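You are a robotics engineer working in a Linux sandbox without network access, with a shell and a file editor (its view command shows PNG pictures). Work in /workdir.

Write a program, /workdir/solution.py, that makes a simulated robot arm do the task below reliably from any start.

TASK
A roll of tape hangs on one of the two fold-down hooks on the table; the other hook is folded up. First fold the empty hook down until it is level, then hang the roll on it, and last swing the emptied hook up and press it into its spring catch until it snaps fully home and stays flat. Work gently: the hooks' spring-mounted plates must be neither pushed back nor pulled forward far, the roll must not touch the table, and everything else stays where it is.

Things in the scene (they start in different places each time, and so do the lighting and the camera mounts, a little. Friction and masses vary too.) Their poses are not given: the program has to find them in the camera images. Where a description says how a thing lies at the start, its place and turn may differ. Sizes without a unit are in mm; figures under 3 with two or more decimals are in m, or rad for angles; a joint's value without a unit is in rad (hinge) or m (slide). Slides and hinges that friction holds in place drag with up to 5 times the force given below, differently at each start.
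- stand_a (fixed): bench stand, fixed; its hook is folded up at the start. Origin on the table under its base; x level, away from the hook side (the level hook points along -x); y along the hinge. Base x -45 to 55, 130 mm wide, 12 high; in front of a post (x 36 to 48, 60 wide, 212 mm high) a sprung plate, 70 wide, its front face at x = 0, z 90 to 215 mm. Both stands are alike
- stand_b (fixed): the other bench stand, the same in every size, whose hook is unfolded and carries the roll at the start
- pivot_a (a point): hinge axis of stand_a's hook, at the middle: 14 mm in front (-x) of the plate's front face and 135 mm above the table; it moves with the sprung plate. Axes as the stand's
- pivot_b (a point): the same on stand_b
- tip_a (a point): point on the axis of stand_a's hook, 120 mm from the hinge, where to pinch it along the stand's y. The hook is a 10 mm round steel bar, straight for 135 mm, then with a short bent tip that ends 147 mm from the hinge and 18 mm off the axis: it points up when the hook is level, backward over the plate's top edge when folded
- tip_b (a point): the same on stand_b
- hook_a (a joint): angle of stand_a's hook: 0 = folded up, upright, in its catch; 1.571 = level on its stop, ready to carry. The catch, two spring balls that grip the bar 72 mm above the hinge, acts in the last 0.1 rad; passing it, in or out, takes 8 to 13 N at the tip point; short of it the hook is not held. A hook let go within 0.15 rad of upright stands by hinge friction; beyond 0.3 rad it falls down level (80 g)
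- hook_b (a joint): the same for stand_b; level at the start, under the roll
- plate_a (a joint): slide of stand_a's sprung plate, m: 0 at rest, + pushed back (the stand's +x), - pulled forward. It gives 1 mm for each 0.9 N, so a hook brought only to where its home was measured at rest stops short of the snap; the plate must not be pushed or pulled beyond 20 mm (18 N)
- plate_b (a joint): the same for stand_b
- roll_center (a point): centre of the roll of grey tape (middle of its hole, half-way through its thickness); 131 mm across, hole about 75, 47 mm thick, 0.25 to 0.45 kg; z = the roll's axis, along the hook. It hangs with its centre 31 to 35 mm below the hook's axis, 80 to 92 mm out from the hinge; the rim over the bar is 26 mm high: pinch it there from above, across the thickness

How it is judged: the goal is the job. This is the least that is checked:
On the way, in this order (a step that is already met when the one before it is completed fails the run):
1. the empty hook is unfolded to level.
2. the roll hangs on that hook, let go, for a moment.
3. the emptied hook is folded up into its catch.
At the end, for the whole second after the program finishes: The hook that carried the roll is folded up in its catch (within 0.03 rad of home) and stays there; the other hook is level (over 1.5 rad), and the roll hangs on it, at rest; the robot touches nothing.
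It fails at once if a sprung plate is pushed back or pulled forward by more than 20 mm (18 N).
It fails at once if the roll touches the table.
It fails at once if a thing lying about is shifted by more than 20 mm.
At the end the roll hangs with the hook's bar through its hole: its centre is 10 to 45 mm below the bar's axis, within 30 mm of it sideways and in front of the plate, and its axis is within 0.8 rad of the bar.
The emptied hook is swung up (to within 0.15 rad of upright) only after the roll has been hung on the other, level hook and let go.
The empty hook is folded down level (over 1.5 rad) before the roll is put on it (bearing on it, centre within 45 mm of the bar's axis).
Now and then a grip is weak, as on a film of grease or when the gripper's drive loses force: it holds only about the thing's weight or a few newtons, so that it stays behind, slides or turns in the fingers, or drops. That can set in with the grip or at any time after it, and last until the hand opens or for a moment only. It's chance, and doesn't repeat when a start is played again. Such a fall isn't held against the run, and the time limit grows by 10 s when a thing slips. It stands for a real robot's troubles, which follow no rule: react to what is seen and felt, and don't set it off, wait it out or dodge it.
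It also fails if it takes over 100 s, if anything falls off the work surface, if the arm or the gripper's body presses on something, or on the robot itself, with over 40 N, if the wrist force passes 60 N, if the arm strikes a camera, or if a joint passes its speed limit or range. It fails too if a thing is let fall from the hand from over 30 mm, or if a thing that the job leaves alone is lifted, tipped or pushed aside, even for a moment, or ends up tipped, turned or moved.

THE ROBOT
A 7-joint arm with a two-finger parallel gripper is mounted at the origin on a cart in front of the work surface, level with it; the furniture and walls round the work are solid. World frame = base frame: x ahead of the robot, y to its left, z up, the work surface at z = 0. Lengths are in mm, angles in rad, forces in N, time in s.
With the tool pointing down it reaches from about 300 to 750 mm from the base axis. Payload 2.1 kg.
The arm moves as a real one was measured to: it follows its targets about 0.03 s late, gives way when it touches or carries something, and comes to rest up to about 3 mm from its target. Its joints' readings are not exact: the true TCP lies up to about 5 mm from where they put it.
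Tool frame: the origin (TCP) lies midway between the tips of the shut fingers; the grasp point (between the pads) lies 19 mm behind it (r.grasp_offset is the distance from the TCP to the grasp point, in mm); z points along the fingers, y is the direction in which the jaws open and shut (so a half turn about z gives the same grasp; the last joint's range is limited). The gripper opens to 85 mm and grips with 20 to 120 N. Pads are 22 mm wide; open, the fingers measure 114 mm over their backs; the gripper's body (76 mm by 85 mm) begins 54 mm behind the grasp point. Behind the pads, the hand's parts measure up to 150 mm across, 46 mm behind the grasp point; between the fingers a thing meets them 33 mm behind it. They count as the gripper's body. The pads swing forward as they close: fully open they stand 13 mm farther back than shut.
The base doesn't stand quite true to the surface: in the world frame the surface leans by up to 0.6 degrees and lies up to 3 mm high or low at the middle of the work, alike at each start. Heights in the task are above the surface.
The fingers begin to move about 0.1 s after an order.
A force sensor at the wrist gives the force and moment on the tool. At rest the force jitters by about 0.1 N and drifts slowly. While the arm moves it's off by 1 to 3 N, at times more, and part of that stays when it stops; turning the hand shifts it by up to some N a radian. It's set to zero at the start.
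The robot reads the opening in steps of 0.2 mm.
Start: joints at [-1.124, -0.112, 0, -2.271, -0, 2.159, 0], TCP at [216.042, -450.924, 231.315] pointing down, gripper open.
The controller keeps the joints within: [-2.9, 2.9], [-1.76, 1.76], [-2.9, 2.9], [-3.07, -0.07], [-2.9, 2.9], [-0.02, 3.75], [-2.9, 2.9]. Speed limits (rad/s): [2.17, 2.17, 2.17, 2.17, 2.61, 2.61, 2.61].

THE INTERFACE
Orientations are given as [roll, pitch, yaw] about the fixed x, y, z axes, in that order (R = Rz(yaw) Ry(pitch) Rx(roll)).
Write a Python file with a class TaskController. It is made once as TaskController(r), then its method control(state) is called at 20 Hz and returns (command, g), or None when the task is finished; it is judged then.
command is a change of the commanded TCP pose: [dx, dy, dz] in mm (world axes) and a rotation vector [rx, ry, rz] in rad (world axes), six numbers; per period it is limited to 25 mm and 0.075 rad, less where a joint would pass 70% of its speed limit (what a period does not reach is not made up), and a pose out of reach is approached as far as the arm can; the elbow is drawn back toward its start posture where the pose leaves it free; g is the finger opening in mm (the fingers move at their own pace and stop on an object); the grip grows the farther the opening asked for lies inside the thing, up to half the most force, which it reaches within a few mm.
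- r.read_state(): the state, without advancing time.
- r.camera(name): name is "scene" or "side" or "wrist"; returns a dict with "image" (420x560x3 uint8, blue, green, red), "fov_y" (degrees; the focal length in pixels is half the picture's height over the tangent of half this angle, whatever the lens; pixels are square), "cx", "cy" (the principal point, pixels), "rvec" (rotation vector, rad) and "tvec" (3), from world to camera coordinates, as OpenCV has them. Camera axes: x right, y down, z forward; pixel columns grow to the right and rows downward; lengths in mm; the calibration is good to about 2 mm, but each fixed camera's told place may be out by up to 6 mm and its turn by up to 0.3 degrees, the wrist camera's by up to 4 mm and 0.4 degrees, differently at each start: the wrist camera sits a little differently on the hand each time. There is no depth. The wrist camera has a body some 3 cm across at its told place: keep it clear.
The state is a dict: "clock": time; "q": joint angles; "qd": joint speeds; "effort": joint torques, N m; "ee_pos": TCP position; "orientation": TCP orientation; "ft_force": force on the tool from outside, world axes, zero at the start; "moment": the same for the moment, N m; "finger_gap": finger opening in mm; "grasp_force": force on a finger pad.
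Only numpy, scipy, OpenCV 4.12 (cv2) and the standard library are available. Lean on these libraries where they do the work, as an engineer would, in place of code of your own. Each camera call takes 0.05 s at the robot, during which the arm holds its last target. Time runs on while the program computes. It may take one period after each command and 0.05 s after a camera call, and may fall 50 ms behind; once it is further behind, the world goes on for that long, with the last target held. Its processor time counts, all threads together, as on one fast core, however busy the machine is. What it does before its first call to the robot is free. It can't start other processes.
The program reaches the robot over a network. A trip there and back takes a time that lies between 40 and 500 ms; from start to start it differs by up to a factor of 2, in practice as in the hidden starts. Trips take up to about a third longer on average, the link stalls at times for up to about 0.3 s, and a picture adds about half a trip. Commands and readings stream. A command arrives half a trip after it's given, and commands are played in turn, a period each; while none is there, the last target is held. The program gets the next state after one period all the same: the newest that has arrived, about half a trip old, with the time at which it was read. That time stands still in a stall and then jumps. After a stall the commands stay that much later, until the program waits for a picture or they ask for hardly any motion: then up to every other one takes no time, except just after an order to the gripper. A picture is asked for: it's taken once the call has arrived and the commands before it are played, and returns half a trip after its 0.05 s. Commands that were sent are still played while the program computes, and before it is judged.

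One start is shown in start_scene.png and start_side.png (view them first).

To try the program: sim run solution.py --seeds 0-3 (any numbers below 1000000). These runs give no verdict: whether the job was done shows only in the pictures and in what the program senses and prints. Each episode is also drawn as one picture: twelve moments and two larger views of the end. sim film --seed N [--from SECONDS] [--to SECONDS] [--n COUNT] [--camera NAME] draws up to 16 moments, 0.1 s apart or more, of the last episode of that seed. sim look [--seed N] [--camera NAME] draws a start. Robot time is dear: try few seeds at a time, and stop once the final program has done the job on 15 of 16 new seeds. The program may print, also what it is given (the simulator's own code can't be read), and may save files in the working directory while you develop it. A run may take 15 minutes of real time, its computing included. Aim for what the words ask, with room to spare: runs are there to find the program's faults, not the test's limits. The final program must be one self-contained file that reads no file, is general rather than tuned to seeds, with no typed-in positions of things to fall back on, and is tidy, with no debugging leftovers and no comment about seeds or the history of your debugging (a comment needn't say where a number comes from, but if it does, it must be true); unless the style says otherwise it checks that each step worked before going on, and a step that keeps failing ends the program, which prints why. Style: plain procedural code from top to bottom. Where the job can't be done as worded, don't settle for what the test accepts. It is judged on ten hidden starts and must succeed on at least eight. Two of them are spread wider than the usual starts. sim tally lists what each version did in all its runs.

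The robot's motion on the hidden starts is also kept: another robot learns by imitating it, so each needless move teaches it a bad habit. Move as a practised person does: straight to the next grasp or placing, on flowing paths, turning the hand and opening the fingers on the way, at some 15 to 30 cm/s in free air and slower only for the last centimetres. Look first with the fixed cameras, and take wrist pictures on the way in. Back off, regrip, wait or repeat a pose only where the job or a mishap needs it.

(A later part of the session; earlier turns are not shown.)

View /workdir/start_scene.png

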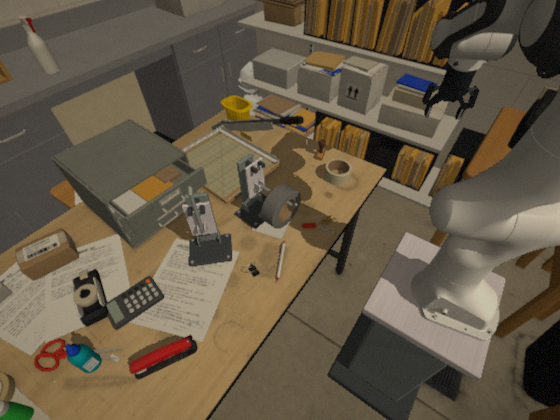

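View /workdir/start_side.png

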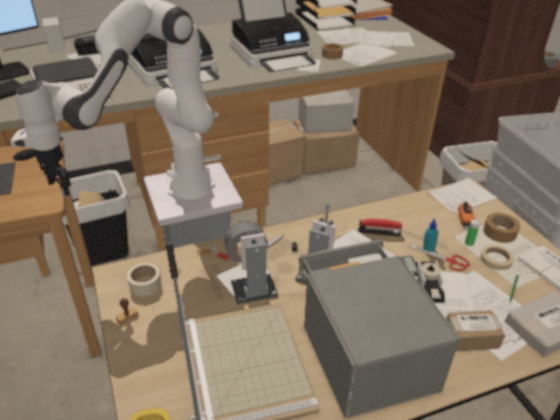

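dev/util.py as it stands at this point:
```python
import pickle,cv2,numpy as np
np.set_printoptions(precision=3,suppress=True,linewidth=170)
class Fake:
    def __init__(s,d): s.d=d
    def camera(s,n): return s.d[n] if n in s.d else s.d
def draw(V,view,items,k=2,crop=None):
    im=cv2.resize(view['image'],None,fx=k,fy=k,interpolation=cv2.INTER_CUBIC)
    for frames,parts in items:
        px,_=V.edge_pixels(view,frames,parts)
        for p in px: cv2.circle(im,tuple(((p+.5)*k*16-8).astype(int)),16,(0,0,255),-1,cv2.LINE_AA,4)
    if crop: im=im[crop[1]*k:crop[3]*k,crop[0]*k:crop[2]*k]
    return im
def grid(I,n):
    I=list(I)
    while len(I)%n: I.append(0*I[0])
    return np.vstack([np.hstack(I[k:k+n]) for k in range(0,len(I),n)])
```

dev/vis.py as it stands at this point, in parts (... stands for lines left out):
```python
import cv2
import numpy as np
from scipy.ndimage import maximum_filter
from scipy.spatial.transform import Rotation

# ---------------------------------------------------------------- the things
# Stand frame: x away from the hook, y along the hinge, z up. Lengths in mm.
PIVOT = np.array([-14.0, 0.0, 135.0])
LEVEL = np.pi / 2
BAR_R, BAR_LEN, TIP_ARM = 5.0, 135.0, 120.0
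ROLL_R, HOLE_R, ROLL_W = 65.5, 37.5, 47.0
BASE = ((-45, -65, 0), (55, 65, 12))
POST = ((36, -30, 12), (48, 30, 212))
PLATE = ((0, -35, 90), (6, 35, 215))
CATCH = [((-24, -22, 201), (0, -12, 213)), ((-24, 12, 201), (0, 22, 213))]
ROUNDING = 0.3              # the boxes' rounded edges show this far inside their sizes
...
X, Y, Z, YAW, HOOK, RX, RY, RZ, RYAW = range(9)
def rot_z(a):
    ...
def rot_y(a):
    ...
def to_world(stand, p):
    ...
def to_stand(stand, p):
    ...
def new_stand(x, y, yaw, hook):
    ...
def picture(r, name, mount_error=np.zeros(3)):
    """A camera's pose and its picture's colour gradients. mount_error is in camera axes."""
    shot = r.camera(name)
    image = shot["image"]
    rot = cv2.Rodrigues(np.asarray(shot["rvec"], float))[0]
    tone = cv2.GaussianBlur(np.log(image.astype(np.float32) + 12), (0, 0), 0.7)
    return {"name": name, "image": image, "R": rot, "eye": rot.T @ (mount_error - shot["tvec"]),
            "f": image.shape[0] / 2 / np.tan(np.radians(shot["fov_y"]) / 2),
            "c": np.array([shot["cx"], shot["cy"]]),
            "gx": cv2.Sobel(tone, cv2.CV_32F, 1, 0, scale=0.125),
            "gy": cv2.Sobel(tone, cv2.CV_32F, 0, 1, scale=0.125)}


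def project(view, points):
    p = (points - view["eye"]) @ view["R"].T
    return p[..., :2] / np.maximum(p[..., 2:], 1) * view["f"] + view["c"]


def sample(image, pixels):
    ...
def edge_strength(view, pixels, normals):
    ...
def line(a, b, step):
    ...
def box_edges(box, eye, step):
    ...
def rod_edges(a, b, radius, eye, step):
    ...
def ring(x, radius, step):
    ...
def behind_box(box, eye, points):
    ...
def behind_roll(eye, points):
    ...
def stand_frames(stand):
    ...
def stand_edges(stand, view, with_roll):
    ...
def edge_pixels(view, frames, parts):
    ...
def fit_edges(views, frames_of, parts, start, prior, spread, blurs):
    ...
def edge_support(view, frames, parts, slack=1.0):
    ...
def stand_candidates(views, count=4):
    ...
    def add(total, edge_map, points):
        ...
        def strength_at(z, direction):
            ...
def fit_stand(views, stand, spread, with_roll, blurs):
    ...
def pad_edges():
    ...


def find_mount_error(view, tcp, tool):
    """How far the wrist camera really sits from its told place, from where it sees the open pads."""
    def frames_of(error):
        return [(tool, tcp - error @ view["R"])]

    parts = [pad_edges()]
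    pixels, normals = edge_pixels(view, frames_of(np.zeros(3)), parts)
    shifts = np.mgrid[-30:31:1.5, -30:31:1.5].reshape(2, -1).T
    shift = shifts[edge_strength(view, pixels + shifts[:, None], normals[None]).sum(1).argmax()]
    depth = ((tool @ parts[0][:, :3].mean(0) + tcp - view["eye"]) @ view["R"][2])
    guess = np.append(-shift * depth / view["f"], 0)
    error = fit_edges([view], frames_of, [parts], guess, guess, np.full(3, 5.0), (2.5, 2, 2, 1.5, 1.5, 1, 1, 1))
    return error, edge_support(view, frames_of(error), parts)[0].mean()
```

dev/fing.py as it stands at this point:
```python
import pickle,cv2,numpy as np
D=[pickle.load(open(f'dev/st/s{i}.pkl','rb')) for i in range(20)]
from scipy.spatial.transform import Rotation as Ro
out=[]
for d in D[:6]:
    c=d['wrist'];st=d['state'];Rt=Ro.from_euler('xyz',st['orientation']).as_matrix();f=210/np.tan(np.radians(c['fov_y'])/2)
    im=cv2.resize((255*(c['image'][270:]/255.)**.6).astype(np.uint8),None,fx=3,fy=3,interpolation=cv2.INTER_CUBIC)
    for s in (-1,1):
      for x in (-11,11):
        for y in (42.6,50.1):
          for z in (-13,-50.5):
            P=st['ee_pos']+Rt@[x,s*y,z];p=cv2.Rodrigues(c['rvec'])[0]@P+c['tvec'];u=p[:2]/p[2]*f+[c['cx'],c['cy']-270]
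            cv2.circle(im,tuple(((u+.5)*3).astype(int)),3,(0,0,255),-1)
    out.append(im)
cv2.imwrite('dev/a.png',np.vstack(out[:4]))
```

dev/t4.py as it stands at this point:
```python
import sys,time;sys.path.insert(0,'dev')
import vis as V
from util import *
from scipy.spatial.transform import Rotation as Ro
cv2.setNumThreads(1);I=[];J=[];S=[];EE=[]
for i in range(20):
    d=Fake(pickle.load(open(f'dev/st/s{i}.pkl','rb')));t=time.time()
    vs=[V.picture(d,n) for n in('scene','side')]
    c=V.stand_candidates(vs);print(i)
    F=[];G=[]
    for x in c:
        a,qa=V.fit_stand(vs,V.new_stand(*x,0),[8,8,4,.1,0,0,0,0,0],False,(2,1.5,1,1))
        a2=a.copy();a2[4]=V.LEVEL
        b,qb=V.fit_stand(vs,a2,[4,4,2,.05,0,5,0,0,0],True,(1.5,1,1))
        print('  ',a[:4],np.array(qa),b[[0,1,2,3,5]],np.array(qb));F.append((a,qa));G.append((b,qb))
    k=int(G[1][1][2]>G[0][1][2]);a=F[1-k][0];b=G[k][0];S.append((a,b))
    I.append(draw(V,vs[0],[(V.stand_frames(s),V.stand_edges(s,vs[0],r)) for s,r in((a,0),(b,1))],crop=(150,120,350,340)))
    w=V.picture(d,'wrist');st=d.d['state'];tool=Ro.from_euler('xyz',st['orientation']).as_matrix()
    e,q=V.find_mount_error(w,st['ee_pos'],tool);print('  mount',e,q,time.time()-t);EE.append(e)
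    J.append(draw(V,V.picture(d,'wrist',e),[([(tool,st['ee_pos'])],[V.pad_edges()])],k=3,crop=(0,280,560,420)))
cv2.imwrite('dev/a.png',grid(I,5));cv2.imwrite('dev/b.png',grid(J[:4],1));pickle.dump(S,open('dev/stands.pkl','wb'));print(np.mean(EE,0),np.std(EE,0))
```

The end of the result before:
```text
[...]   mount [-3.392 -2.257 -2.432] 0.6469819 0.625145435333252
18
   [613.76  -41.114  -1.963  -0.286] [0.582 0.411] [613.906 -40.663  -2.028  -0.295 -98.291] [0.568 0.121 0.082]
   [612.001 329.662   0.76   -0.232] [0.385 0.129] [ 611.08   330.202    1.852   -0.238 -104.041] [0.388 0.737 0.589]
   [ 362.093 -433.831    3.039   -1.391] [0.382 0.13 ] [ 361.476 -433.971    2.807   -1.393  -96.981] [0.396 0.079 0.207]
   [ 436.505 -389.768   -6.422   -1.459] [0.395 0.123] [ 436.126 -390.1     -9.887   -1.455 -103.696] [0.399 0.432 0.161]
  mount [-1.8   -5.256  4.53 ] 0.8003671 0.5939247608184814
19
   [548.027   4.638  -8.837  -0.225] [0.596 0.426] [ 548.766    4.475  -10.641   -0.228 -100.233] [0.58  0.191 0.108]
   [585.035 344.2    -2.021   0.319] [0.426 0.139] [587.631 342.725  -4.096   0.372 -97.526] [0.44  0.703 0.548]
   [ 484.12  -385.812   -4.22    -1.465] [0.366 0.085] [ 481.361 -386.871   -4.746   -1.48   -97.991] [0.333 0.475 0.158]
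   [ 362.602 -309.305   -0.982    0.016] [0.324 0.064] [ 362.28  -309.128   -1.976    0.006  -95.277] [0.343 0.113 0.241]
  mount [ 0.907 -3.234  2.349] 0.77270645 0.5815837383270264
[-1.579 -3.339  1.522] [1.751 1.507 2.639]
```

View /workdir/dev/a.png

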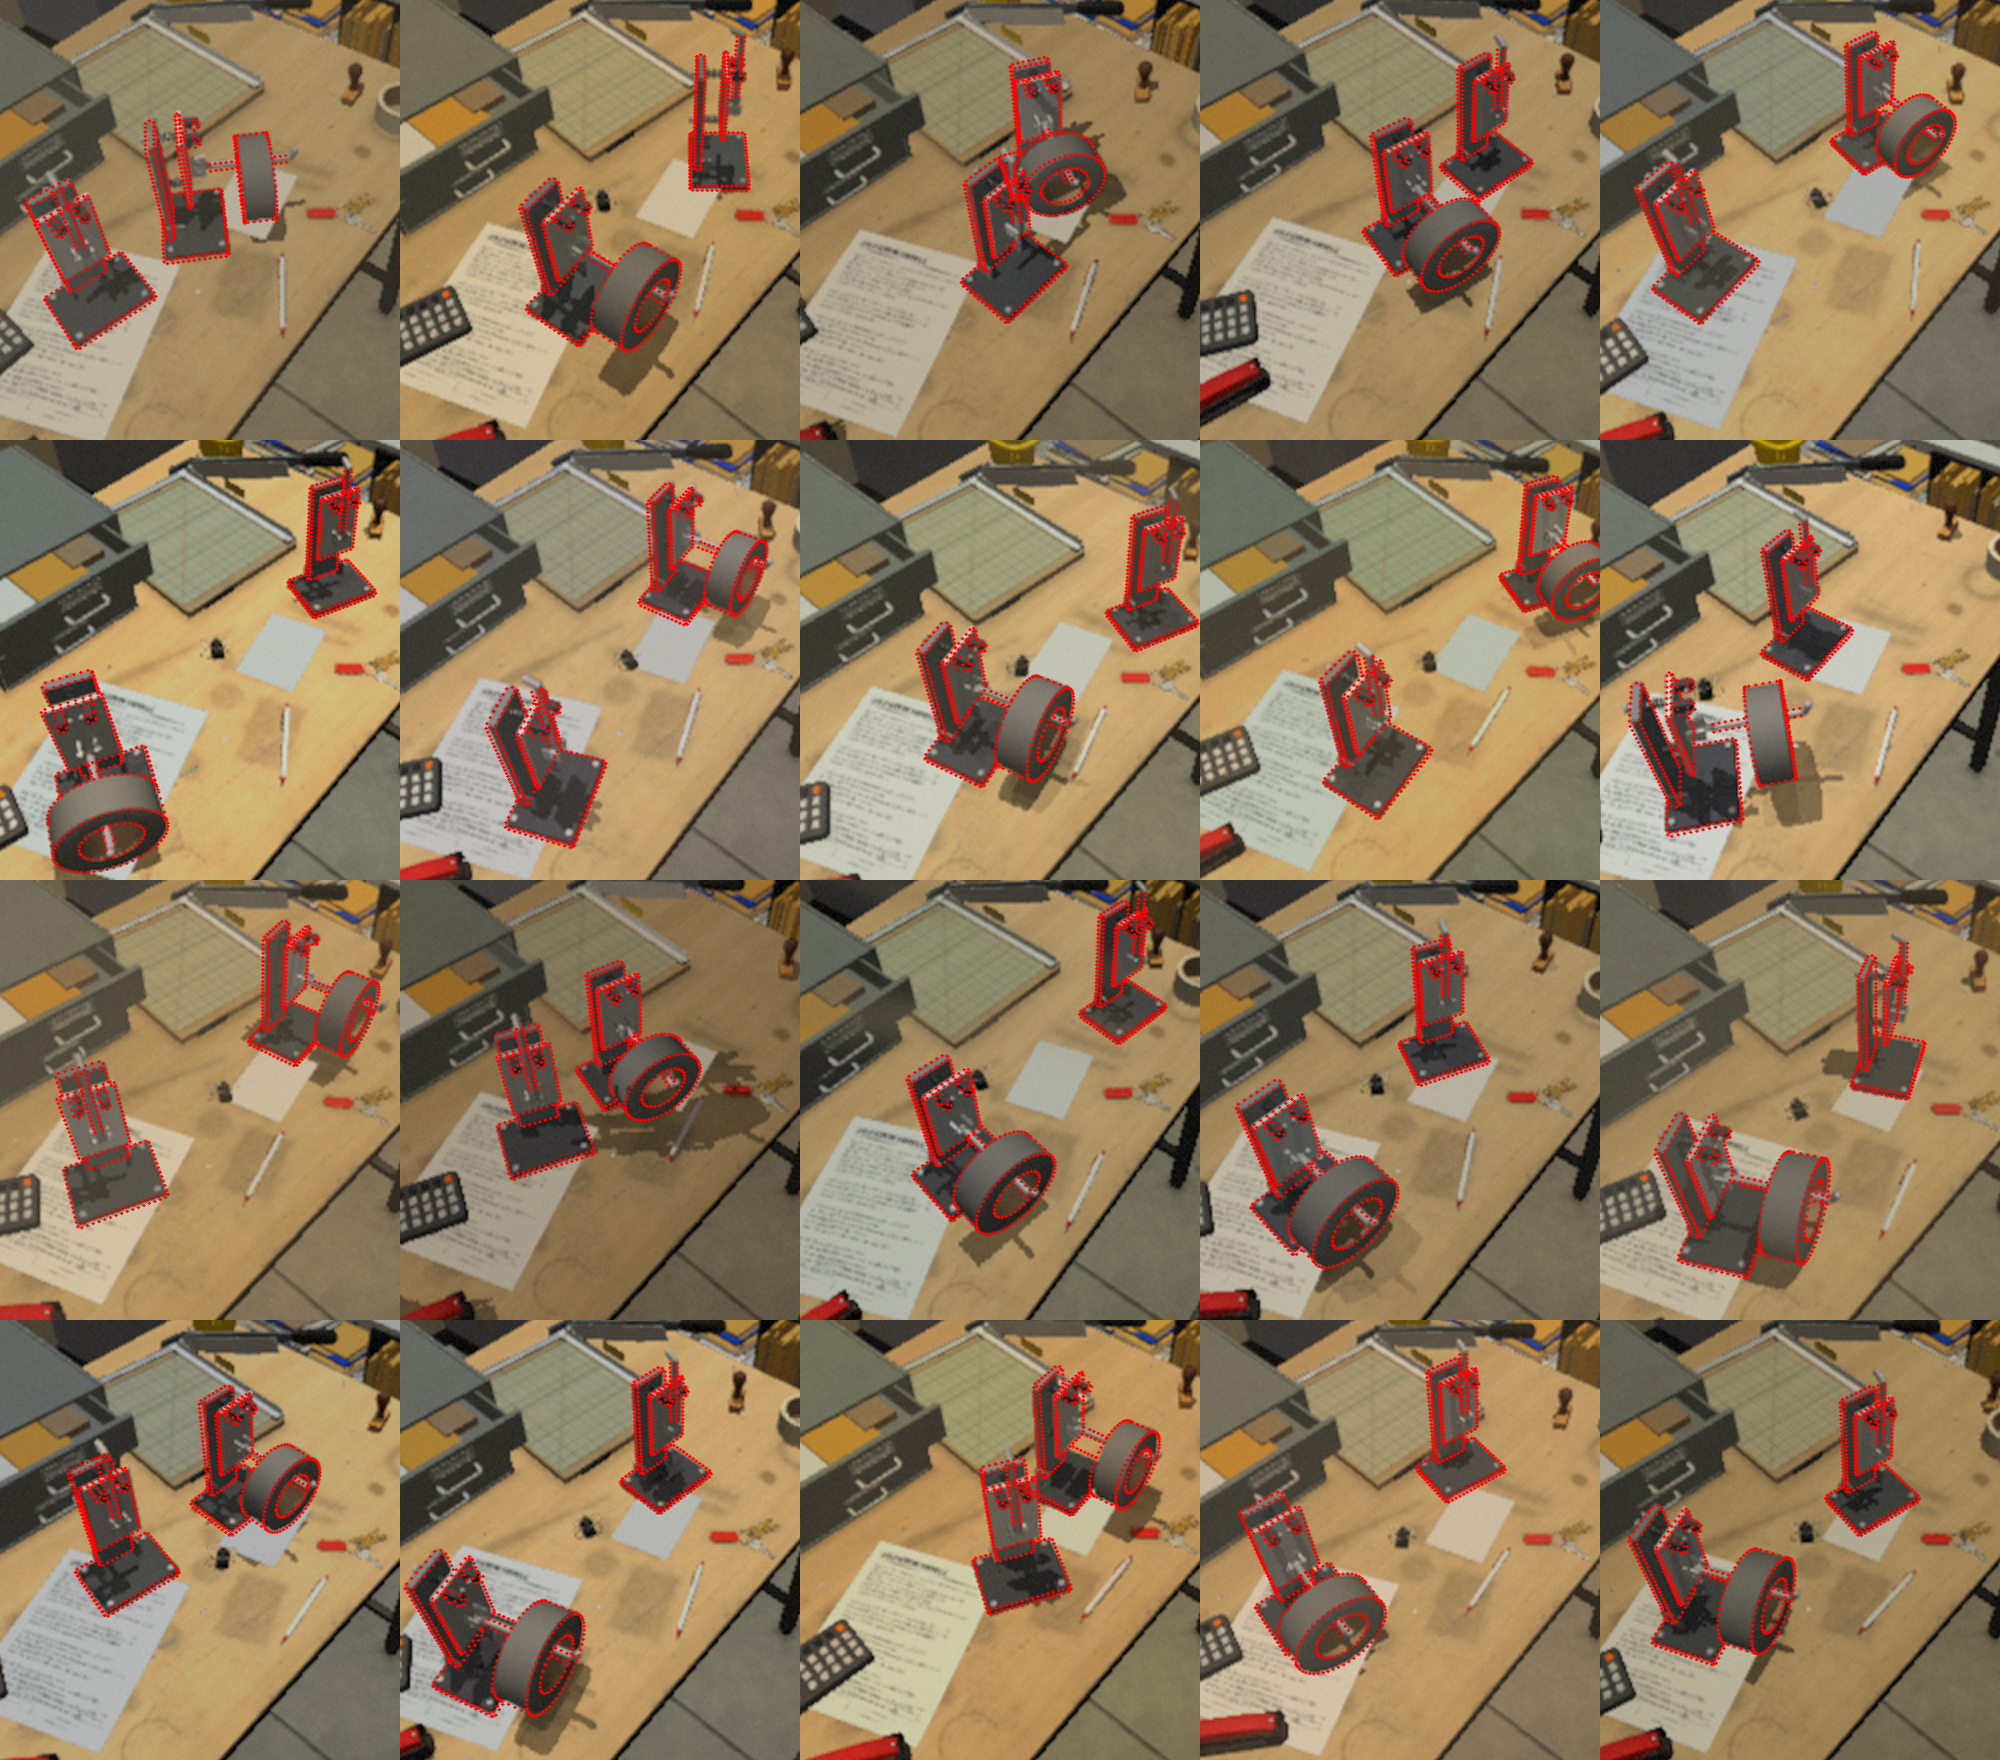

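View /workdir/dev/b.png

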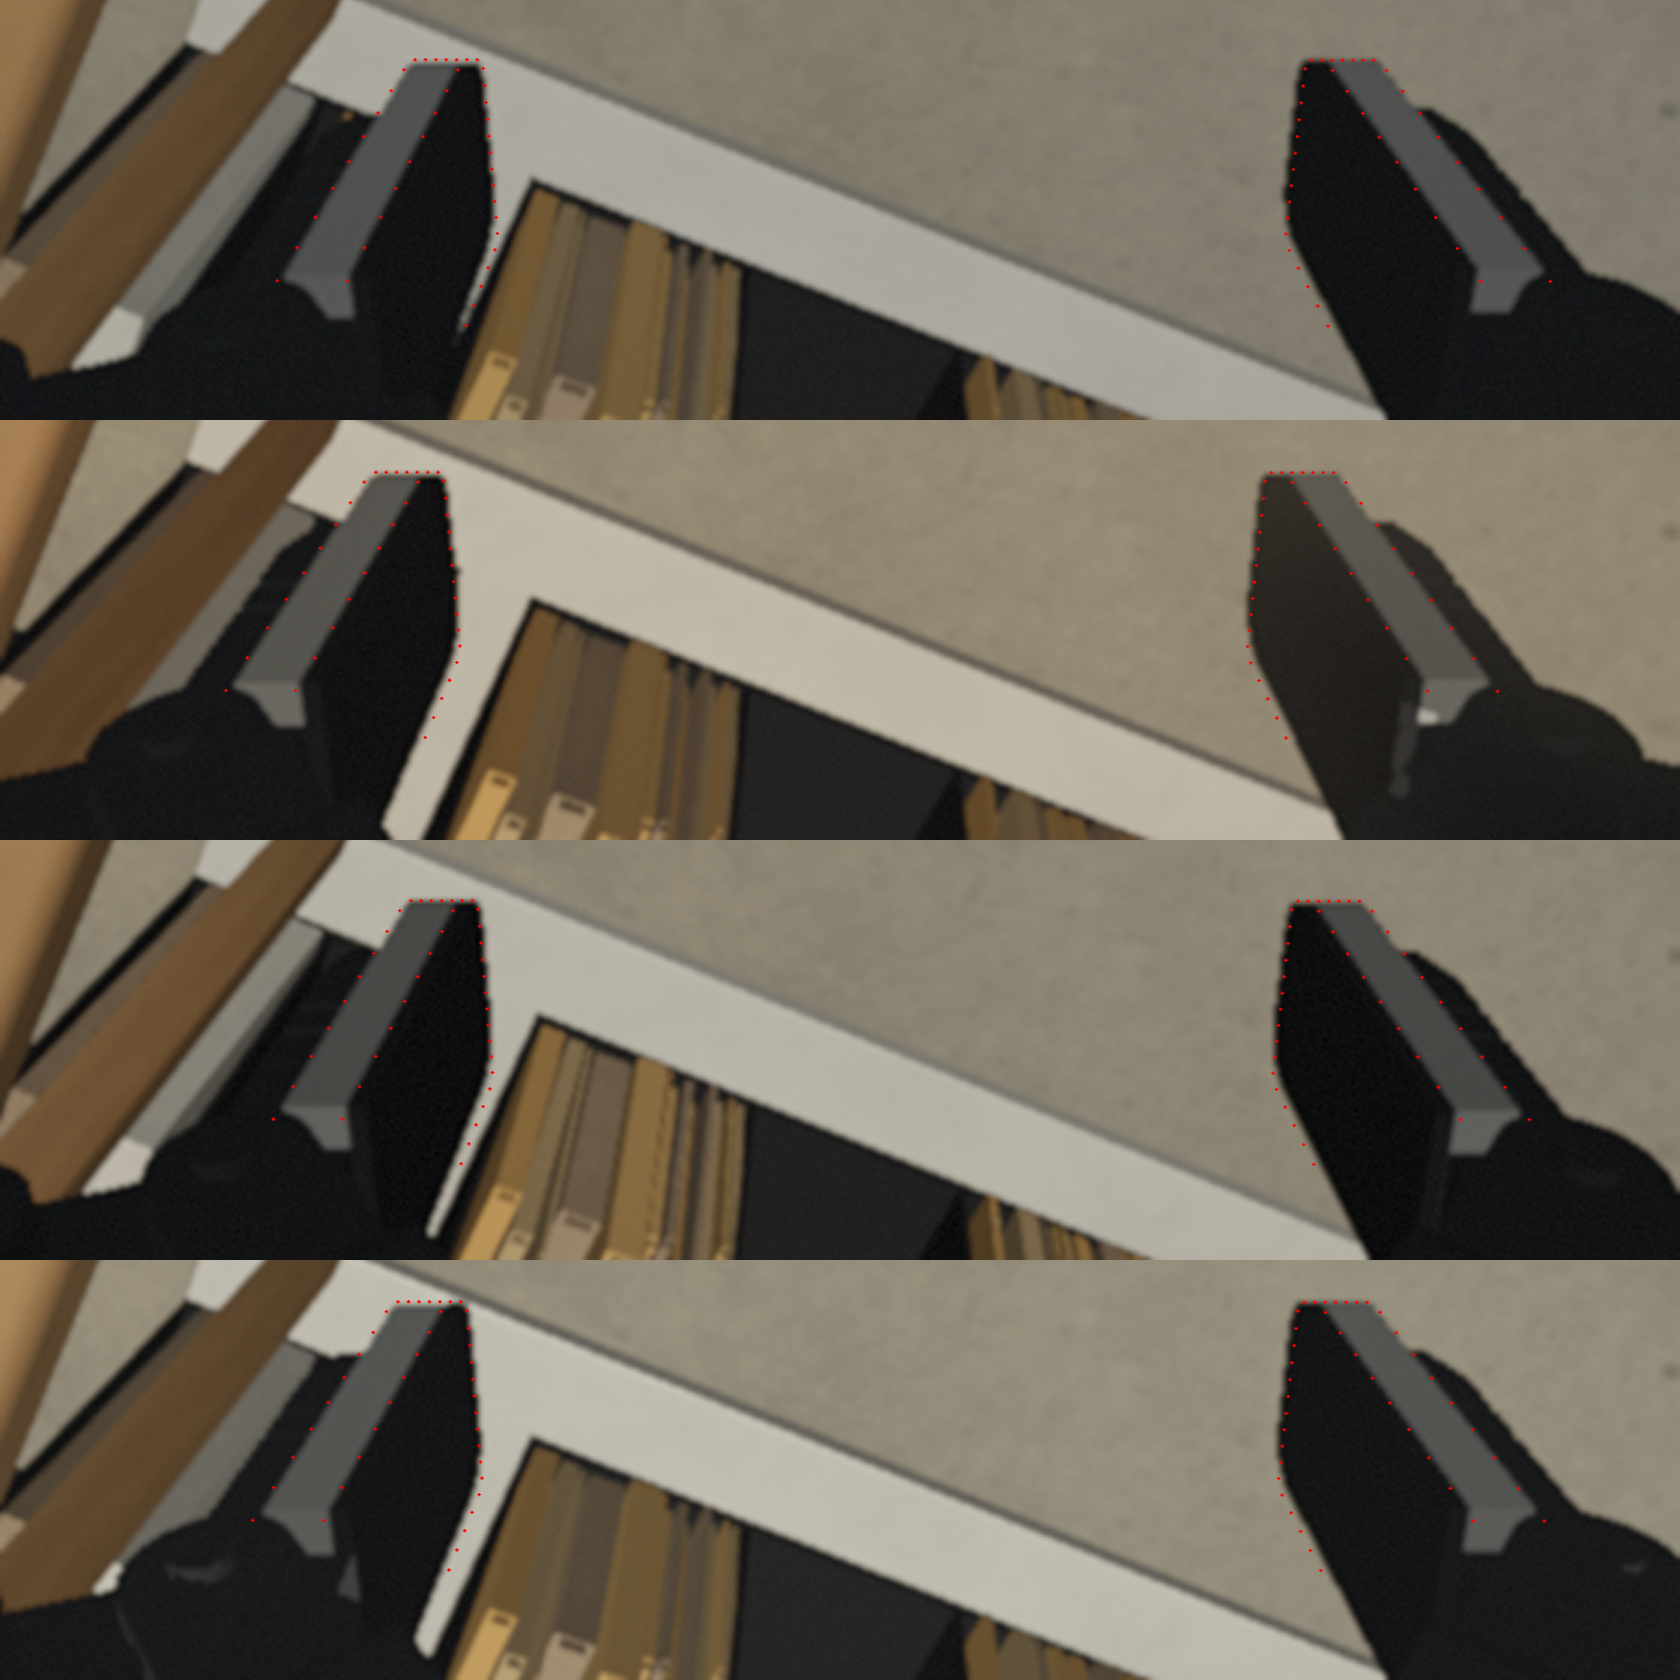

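```bash
cd /workdir; python3 - <<'E'
s=open('dev/vis.py').read()
s=s[:s.index("    parts = [pad_edges()]")]
s+='''    parts = [pad_edges()]
    normals = edge_pixels(view, frames_of(np.zeros(3)), parts)[1]
    guesses = np.mgrid[-8:8.1:0.6, -9:9.1:0.6, -8:8.1:2].reshape(3, -1).T
    points = parts[0][::2, :3] @ tool.T + tcp - (guesses @ view["R"])[:, None]
    guess = guesses[edge_strength(view, project(view, points), normals[None, ::2]).sum(1).argmax()]
    error = fit_edges([view], frames_of, [parts], guess, guess, np.full(3, 5.0), (1.5, 1.5, 1, 1, 1, 1))
    return error, edge_support(view, frames_of(error), parts,0)[0].mean()
'''
s=s.replace('''    return p[..., :2] / np.maximum(p[..., 2:], 1) * view["f"] + view["c"]''','''    flat = p[..., :2] / np.maximum(p[..., 2:], 1)
    bend = 1 + view["lens"] * np.minimum((flat ** 2).sum(-1, keepdims=True), 1)
    return flat * bend * view["f"] + view["c"]''').replace('''"image": image, "R"''','''"lens": LENS[name], "image": image, "R"''').replace("# ---------------------------------------------------------------- the things","LENS={'wrist':0,'scene':0,'side':0}\n# ---------------------------------------------------------------- the things")
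open('dev/vis.py','w').write(s)
E
cat > dev/t5.py <<'E'
import sys,time;sys.path.insert(0,'dev')
import vis as V
from util import *
from scipy.spatial.transform import Rotation as Ro
D=[Fake(pickle.load(open(f'dev/st/s{i}.pkl','rb'))) for i in range(20)]
for k in (0,-.03,-.06,-.09,-.12,-.15):
  V.LENS['wrist']=k;E=[];t=time.time()
  for d in D:
    w=V.picture(d,'wrist');st=d.d['state'];tool=Ro.from_euler('xyz',st['orientation']).as_matrix()
    e,q=V.find_mount_error(w,st['ee_pos'],tool);E.append([*e,q])
  print(k,np.mean(E,0),np.std(E,0),time.time()-t)
  if k==-.06: print(np.array(E))
S=pickle.load(open('dev/stands.pkl','rb'))
for n in ('scene','side'):
 for k in (0.05,0,-.05,-.1,-.15):
  V.LENS.update(scene=0,side=0);V.LENS[n]=k;Q=[]
  for d,ss in zip(D,S):
    vs=[V.picture(d,n) for n in('scene','side')]
    for r,s in enumerate(ss):
        s,q=V.fit_stand(vs,s,[4,4,4,.05,0,5*r,0,0,0],r,(1.5,1,1,1));Q.append([q[0],s[2]])
  print(n,k,np.mean(Q,0),np.std(Q,0))
E
OMP_NUM_THREADS=1 python3 dev/t5.py
```

```text
0 [-0.99  -3.043  3.26   0.725] [1.553 1.613 1.779 0.021] 1.0425388813018799
-0.03 [-1.014 -3.013  3.979  0.72 ] [1.563 1.613 1.787 0.02 ] 1.0375511646270752
-0.06 [-1.043 -2.978  4.716  0.715] [1.575 1.609 1.792 0.021] 1.0256354808807373
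[[-2.699 -4.564  4.493  0.722]
 [ 1.45  -3.819  4.308  0.697]
 [-1.826 -4.964  2.957  0.739]
 [-1.406 -2.435  6.027  0.718]
 [-1.38  -0.411  1.017  0.668]
 [-2.176  0.992  3.246  0.732]
 [-2.539 -3.103  7.057  0.721]
 [-0.191 -2.562  5.339  0.725]
 [ 0.225 -3.317  4.897  0.732]
 [-2.93  -2.464  5.019  0.702]
 [ 1.223 -3.88   1.627  0.725]
 [-2.404 -4.781  2.064  0.726]
 [-0.953 -1.562  6.972  0.743]
 [-3.312 -2.787  5.675  0.691]
 [-2.305 -4.036  4.006  0.684]
 [ 2.378 -2.112  6.601  0.688]
 [-0.534 -4.751  5.67   0.693]
 [-0.483 -0.665  7.374  0.734]
 [-1.872 -5.186  6.135  0.735]
 [ 0.874 -3.157  3.842  0.724]]
-0.09 [-1.071 -2.94   5.485  0.714] [1.586 1.609 1.803 0.022] 0.9878251552581787
-0.12 [-1.102 -2.899  6.266  0.713] [1.597 1.604 1.804 0.019] 0.9699704647064209
-0.15 [-1.133 -2.856  7.068  0.711] [1.608 1.605 1.824 0.02 ] 0.9335000514984131
scene 0.05 [ 0.519 -3.181] [0.059 4.209]
scene 0 [ 0.519 -3.132] [0.059 4.228]
scene -0.05 [ 0.518 -3.092] [0.06  4.249]
scene -0.1 [ 0.516 -3.071] [0.063 4.259]
scene -0.15 [ 0.513 -3.069] [0.067 4.254]
side 0.05 [ 0.518 -3.042] [0.059 4.206]
side 0 [ 0.519 -3.132] [0.059 4.228]
side -0.05 [ 0.519 -3.223] [0.059 4.25 ]
side -0.1 [ 0.52  -3.315] [0.058 4.273]
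side -0.15 [ 0.521 -3.412] [0.058 4.292]
```

```bash
cd /workdir; python3 - <<'E'
s=open('dev/vis.py').read()
s=s.replace('''    flat = p[..., :2] / np.maximum(p[..., 2:], 1)
    bend = 1 + view["lens"] * np.minimum((flat ** 2).sum(-1, keepdims=True), 1)
    return flat * bend * view["f"] + view["c"]''','''    return p[..., :2] / np.maximum(p[..., 2:], 1) * view["f"] + view["c"]''').replace('"lens": LENS[name], ','').replace("LENS={'wrist':0,'scene':0,'side':0}\n","")
s=s.replace("parts,0)","parts)")
s=s.replace('''import cv2
import numpy as np
from scipy.ndimage import maximum_filter
''','''"""Moves a roll of tape from one fold-down hook to the other and folds the emptied hook into its catch."""
from types import SimpleNamespace

import cv2
import numpy as np
from scipy.interpolate import BSpline
from scipy.ndimage import maximum_filter
from scipy.optimize import least_squares
''')
s+='''

def find_stands(r):
    """Both stands from the fixed cameras: the one with the folded hook, then the one with the roll."""
    views = [picture(r, "scene"), picture(r, "side")]
    empty, loaded = [], []
    for x, y, yaw in stand_candidates(views):
        stand, (body, hook) = fit_stand(views, new_stand(x, y, yaw, 0), [8, 8, 4, 0.1, 0, 0, 0, 0, 0], False, (2, 1.5, 1, 1))
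        empty.append((2 * body + hook, stand))
        stand, (body, _, roll) = fit_stand(views, np.r_[stand[:HOOK], LEVEL, stand[RX:]], [4, 4, 2, 0.05, 0, 5, 0, 0, 0],
                                           True, (1.5, 1, 1))
        loaded.append((2 * body + roll, stand))
    pairs = [(a[0] + b[0], a[1], b[1]) for i, a in enumerate(empty) for j, b in enumerate(loaded) if i != j]
    return max(pairs, key=lambda pair: pair[0])


def wrist_picture(arm):
    """A wrist picture, with a mask of the part that the fingers hide."""
    view = picture(arm.r, "wrist", arm.mount_error)
    view["fingers"] = np.zeros(view["image"].shape[:2], np.uint8)
    tool = tool_rotation(arm.pose).as_matrix()
    for s in (-1, 1):
        corners = [(x, s * (arm.gap / 2 + y), z) for x in (-15, 15) for y, z in ((-3, 2), (14, 2), (-3, -70), (45, -70))]
        outline = cv2.convexHull(project(view, corners @ tool.T + arm.pose[:3]).astype(np.int32))
        cv2.fillConvexPoly(view["fingers"], outline, 1)
    view["fingers"] = view["fingers"].astype(bool)
    return view


def look_closely(view, stand, with_roll):
    """Refines a stand's state in a wrist picture. Returns it with the edge strength on its parts."""
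    parts = stand_edges(stand, view, with_roll)
    pixels, normals = edge_pixels(view, stand_frames(stand), parts)
    depth = (to_world(stand, PIVOT) - view["eye"]) @ view["R"][2]
    shifts = np.mgrid[-24:25:2, -24:25:2].reshape(2, -1).T
    shift = shifts[edge_strength(view, pixels[::2] + shifts[:, None], normals[None, ::2]).sum(1).argmax()]
    stand = stand.copy()
    stand[:3] += shift @ view["R"][:2] * depth / view["f"]
    spread = [8, 8, 8, 0.08, 0] + ([6, 4, 2, 0.08] if with_roll else [0] * 4)
    stand, _ = fit_stand([view], stand, spread, with_roll, (5, 4, 3, 3))
    return fit_stand([view], stand, spread, with_roll, (2, 2, 1.5, 1.5, 1, 1))
'''
open('dev/vis.py','w').write(s)
E
cat > dev/mot.py <<'E'


# -------------------------------------------------------------------- motion
# A pose of the hand is [x, y, z, yaw, tilt]. With tilt 0 the fingers point down; they open across the yaw direction.
PERIOD = 0.05
FAST, NEAR, SLOW = 280.0, 110.0, 40.0   # mm/s
ACCEL = 650.0               # mm/s^2
TURN_ARM = 230.0            # a turn of 1 rad takes as long as a move of this many mm


def tool_rotation(pose):
    return Rotation.from_euler("xyz", [np.pi, -pose[4], pose[3]])


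def hand_at(stand, point, turn=0.0, tilt=0.0):
    """The hand's pose with the TCP at a point of a stand's frame."""
    return np.r_[to_world(stand, point), stand[YAW] + turn, tilt]


def step(arm, pose):
    """One period's command toward a pose."""
    command = np.r_[pose[:3] - arm.pose[:3], (tool_rotation(pose) * tool_rotation(arm.pose).inv()).as_rotvec()]
    arm.pose = np.array(pose, float)
    yield command, arm.gap


def hold(arm, seconds, until=lambda: False):
    """Stays put for at most that long. Returns whether the condition came true."""
    for _ in range(round(seconds / PERIOD)):
        if until():
            return True
        yield from step(arm, arm.pose)
    return until()


def spline_basis(controls, count):
    degree = min(3, controls - 1)
    knots = np.r_[[0] * degree, np.linspace(0, 1, controls - degree + 1), [1] * degree]
    return BSpline(knots, np.eye(controls), degree)(np.linspace(0, 1, count))


def curve(*poses):
    """A smooth path from the first pose to the last that rounds off the ones between."""
    return spline_basis(len(poses), 120) @ np.array(poses)


def timed(path, top=FAST, last=(0, FAST)):
    """The path's poses, one a period, within limits of speed and acceleration. last is (mm, mm/s) for its end."""
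    moves = np.diff(path, axis=0)
    ds = np.maximum(np.linalg.norm(moves[:, :3], axis=1), TURN_ARM * np.linalg.norm(moves[:, 3:5], axis=1)) + 1e-6
    s = np.r_[0, np.cumsum(ds)]
    bend = np.linalg.norm(np.diff(moves[:, :3] / ds[:, None], axis=0), axis=1) / ds[1:]
    limit = np.minimum(top, np.sqrt(1.5 * ACCEL / (np.r_[0, bend, 0] + 1e-9)))
    limit = np.where(s[-1] - s < last[0], np.minimum(limit, last[1]), limit)
    limit[[0, -1]] = 0
    speed = np.sqrt(np.min(limit ** 2 + 2 * ACCEL * np.abs(s[:, None] - s), axis=1))
    t = np.r_[0, np.cumsum(2 * ds / (speed[1:] + speed[:-1]))]
    ticks = np.interp(np.arange(-1, np.ceil(t[-1] / PERIOD) + 3) * PERIOD, t, s)
    ticks = np.convolve(ticks, np.ones(3) / 3, "valid")
    return np.column_stack([np.interp(ticks, s, column) for column in path.T])


def move(arm, *poses, top=FAST, last=(0, FAST), until=lambda: False):
    """Moves through the poses to the last one. Returns whether the condition stopped it."""
    for pose in timed(curve(arm.pose, *poses), top, last):
        if until():
            return True
        yield from step(arm, pose)
    return False


def force(arm, stand):
    """The force on the hand since it was last free, in a stand's axes."""
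    return (arm.state["ft_force"] - arm.free_force) @ rot_z(stand[YAW])


def roll_clearance(poses, points):
    """Distance from the roll, at each [x, y, z, yaw] of its centre, to each point."""
    d = points - poses[:, None, :3]
    cos, sin = np.cos(poses[:, 3:]), np.sin(poses[:, 3:])
    axial = np.abs(d[..., 0] * cos + d[..., 1] * sin) - ROLL_W / 2
    radial = np.abs(np.hypot(d[..., 1] * cos - d[..., 0] * sin, d[..., 2]) - (ROLL_R + HOLE_R) / 2) - (ROLL_R - HOLE_R) / 2
    return np.hypot(np.maximum(axial, 0), np.maximum(radial, 0)) + np.minimum(np.maximum(axial, radial), 0)


def plan_carry(source, target):
    """A short, smooth path of the roll's centre off one hook and onto the other, clear of both stands."""
    hook = np.vstack([line(PIVOT, PIVOT - [BAR_LEN + 5, 0, 0], 10)[:, :3], PIVOT + [[-141, 0, 9], [-147, 0, 18]]])
    corners = [(x, y, z) for x, y in ((5, 30), (5, -30), (43, 25), (43, -25), (-19, 17), (-19, -17)) for z in range(90, 215, 20)]
    points = np.vstack([to_world(stand, np.vstack([hook, corners])) for stand in (source, target)])

    def centre(stand, x, z, y=0):
        return np.r_[to_world(stand, (x, y, z)), stand[YAW]]

    out, high = -215, PIVOT[2] + 9
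    leave, enter = centre(source, out, high), centre(target, out, high)
    x_leave, y_leave, _ = to_stand(target, leave[:3])
    x_enter, y_enter, _ = to_stand(source, enter[:3])
    if x_leave > x_enter:
        corner = centre(target, min(out, x_leave), high, y_leave)
    else:
        corner = centre(source, min(out, x_enter), high, y_enter)
    controls = np.array([centre(source, source[RX], source[RZ], source[RY]), centre(source, source[RX], source[RZ] + 30),
                         centre(source, source[RX] - 30, high), centre(source, -170, high), leave,
                         (leave + corner) / 2, corner, (corner + enter) / 2,
                         enter, centre(target, -170, high), centre(target, HANG_X - 30, high),
                         centre(target, HANG_X, source[RZ] + 35), centre(target, HANG_X, source[RZ])])
    basis, scale = spline_basis(len(controls), 70), np.array([1, 1, 1, 120.0])
    stiffness = np.vstack([0.03 * np.diff(np.eye(len(controls)), axis=0), 0.05 * np.diff(np.eye(len(controls)), 2, axis=0)])

    def with_inner(inner):
        return np.vstack([controls[:2], inner.reshape(-1, 4) / scale, controls[-2:]])

    def crowding(poses):
        lack = np.maximum(CARRY_CLEARANCE - roll_clearance(poses, points), 0)
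        too_near_base = np.maximum(270 - np.hypot(poses[:, 0], poses[:, 1]), 0)
        return np.sqrt((lack ** 2).sum(1) + 0.1 * too_near_base ** 2)

    def misses(inner):
        path = with_inner(inner)
        return np.r_[0.3 * crowding(basis[5:-5] @ path), (stiffness @ path * scale).ravel()]

    def jacobian(inner):
        poses = basis[5:-5] @ with_inner(inner)
        here = crowding(poses)
        slope = np.stack([crowding(poses + 0.1 * d) - here for d in np.diag(1 / scale)], 1) / 0.1
        rows = basis[5:-5, 2:-2, None] * slope[:, None]
        return np.vstack([0.3 * rows.reshape(len(poses), -1), np.kron(stiffness[:, 2:-2], np.eye(4))])

    best = least_squares(misses, (controls[2:-2] * scale).ravel(), jacobian, x_scale=1.0, max_nfev=25, ftol=1e-3)
    path = curve(*with_inner(best.x))
    return path, roll_clearance(path[12:-12], points).min() - BAR_R


HANG_X = PIVOT[0] - 88
CARRY_CLEARANCE = 29.0
E
cat > dev/t6.py <<'E'
import sys,time;sys.path.insert(0,'dev')
from util import *
exec(open('dev/vis.py').read()+open('dev/mot.py').read())
S=pickle.load(open('dev/stands.pkl','rb'));I=[]
for a,b in S:
    a[2]=b[2]=0;t=time.time();p,c=plan_carry(b,a);t=time.time()-t
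    print(round(t,3),round(c,1),np.linalg.norm(np.diff(p[:,:3],axis=0),axis=1).sum().round(),p[:,2].max().round(),np.hypot(p[:,0],p[:,1]).min().round())
    im=np.full((330,480,3),255,np.uint8);f=lambda q:np.array([(500-q[...,1])*.62,(700-q[...,0])*.62]).T.astype(np.int32)
    for q in p[::5]:
        cv2.polylines(im,[f(q[:3]+np.array([[-23,-65,0],[23,-65,0],[23,65,0],[-23,65,0]])@rot_z(q[3]).T)],True,(200,200,200))
    for s,col in((a,(255,0,0)),(b,(0,130,0))):
        for (x0,y0,_),(x1,y1,_) in (POST,PLATE,((-161,-5,0),(0,5,0))): cv2.polylines(im,[f(to_world(s,[[x0,y0,0],[x1,y0,0],[x1,y1,0],[x0,y1,0]]))],True,col)
    cv2.polylines(im,[f(p)],False,(0,0,255));I.append(im)
cv2.imwrite('dev/a.png',grid(I,4))
E
OMP_NUM_THREADS=1 python3 dev/t6.py
```

View /workdir/dev/a.png

```text
0.031 20.7 597.0 151.0 383.0
0.026 21.6 686.0 154.0 296.0
0.046 17.7 484.0 147.0 296.0
0.023 21.8 457.0 150.0 324.0
0.033 22.5 567.0 152.0 390.0
0.027 21.4 790.0 148.0 341.0
0.024 21.7 619.0 152.0 332.0
0.045 22.3 498.0 153.0 281.0
0.027 22.3 606.0 154.0 317.0
0.022 22.5 406.0 148.0 392.0
0.028 21.8 775.0 147.0 318.0
0.028 22.3 465.0 149.0 423.0
0.037 21.7 663.0 151.0 283.0
0.025 21.9 516.0 150.0 404.0
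0.025 22.1 623.0 150.0 316.0
0.031 22.3 508.0 151.0 393.0
0.024 21.6 605.0 150.0 345.0
0.028 21.6 568.0 150.0 342.0
0.028 21.6 595.0 152.0 408.0
0.022 22.2 473.0 153.0 361.0
```

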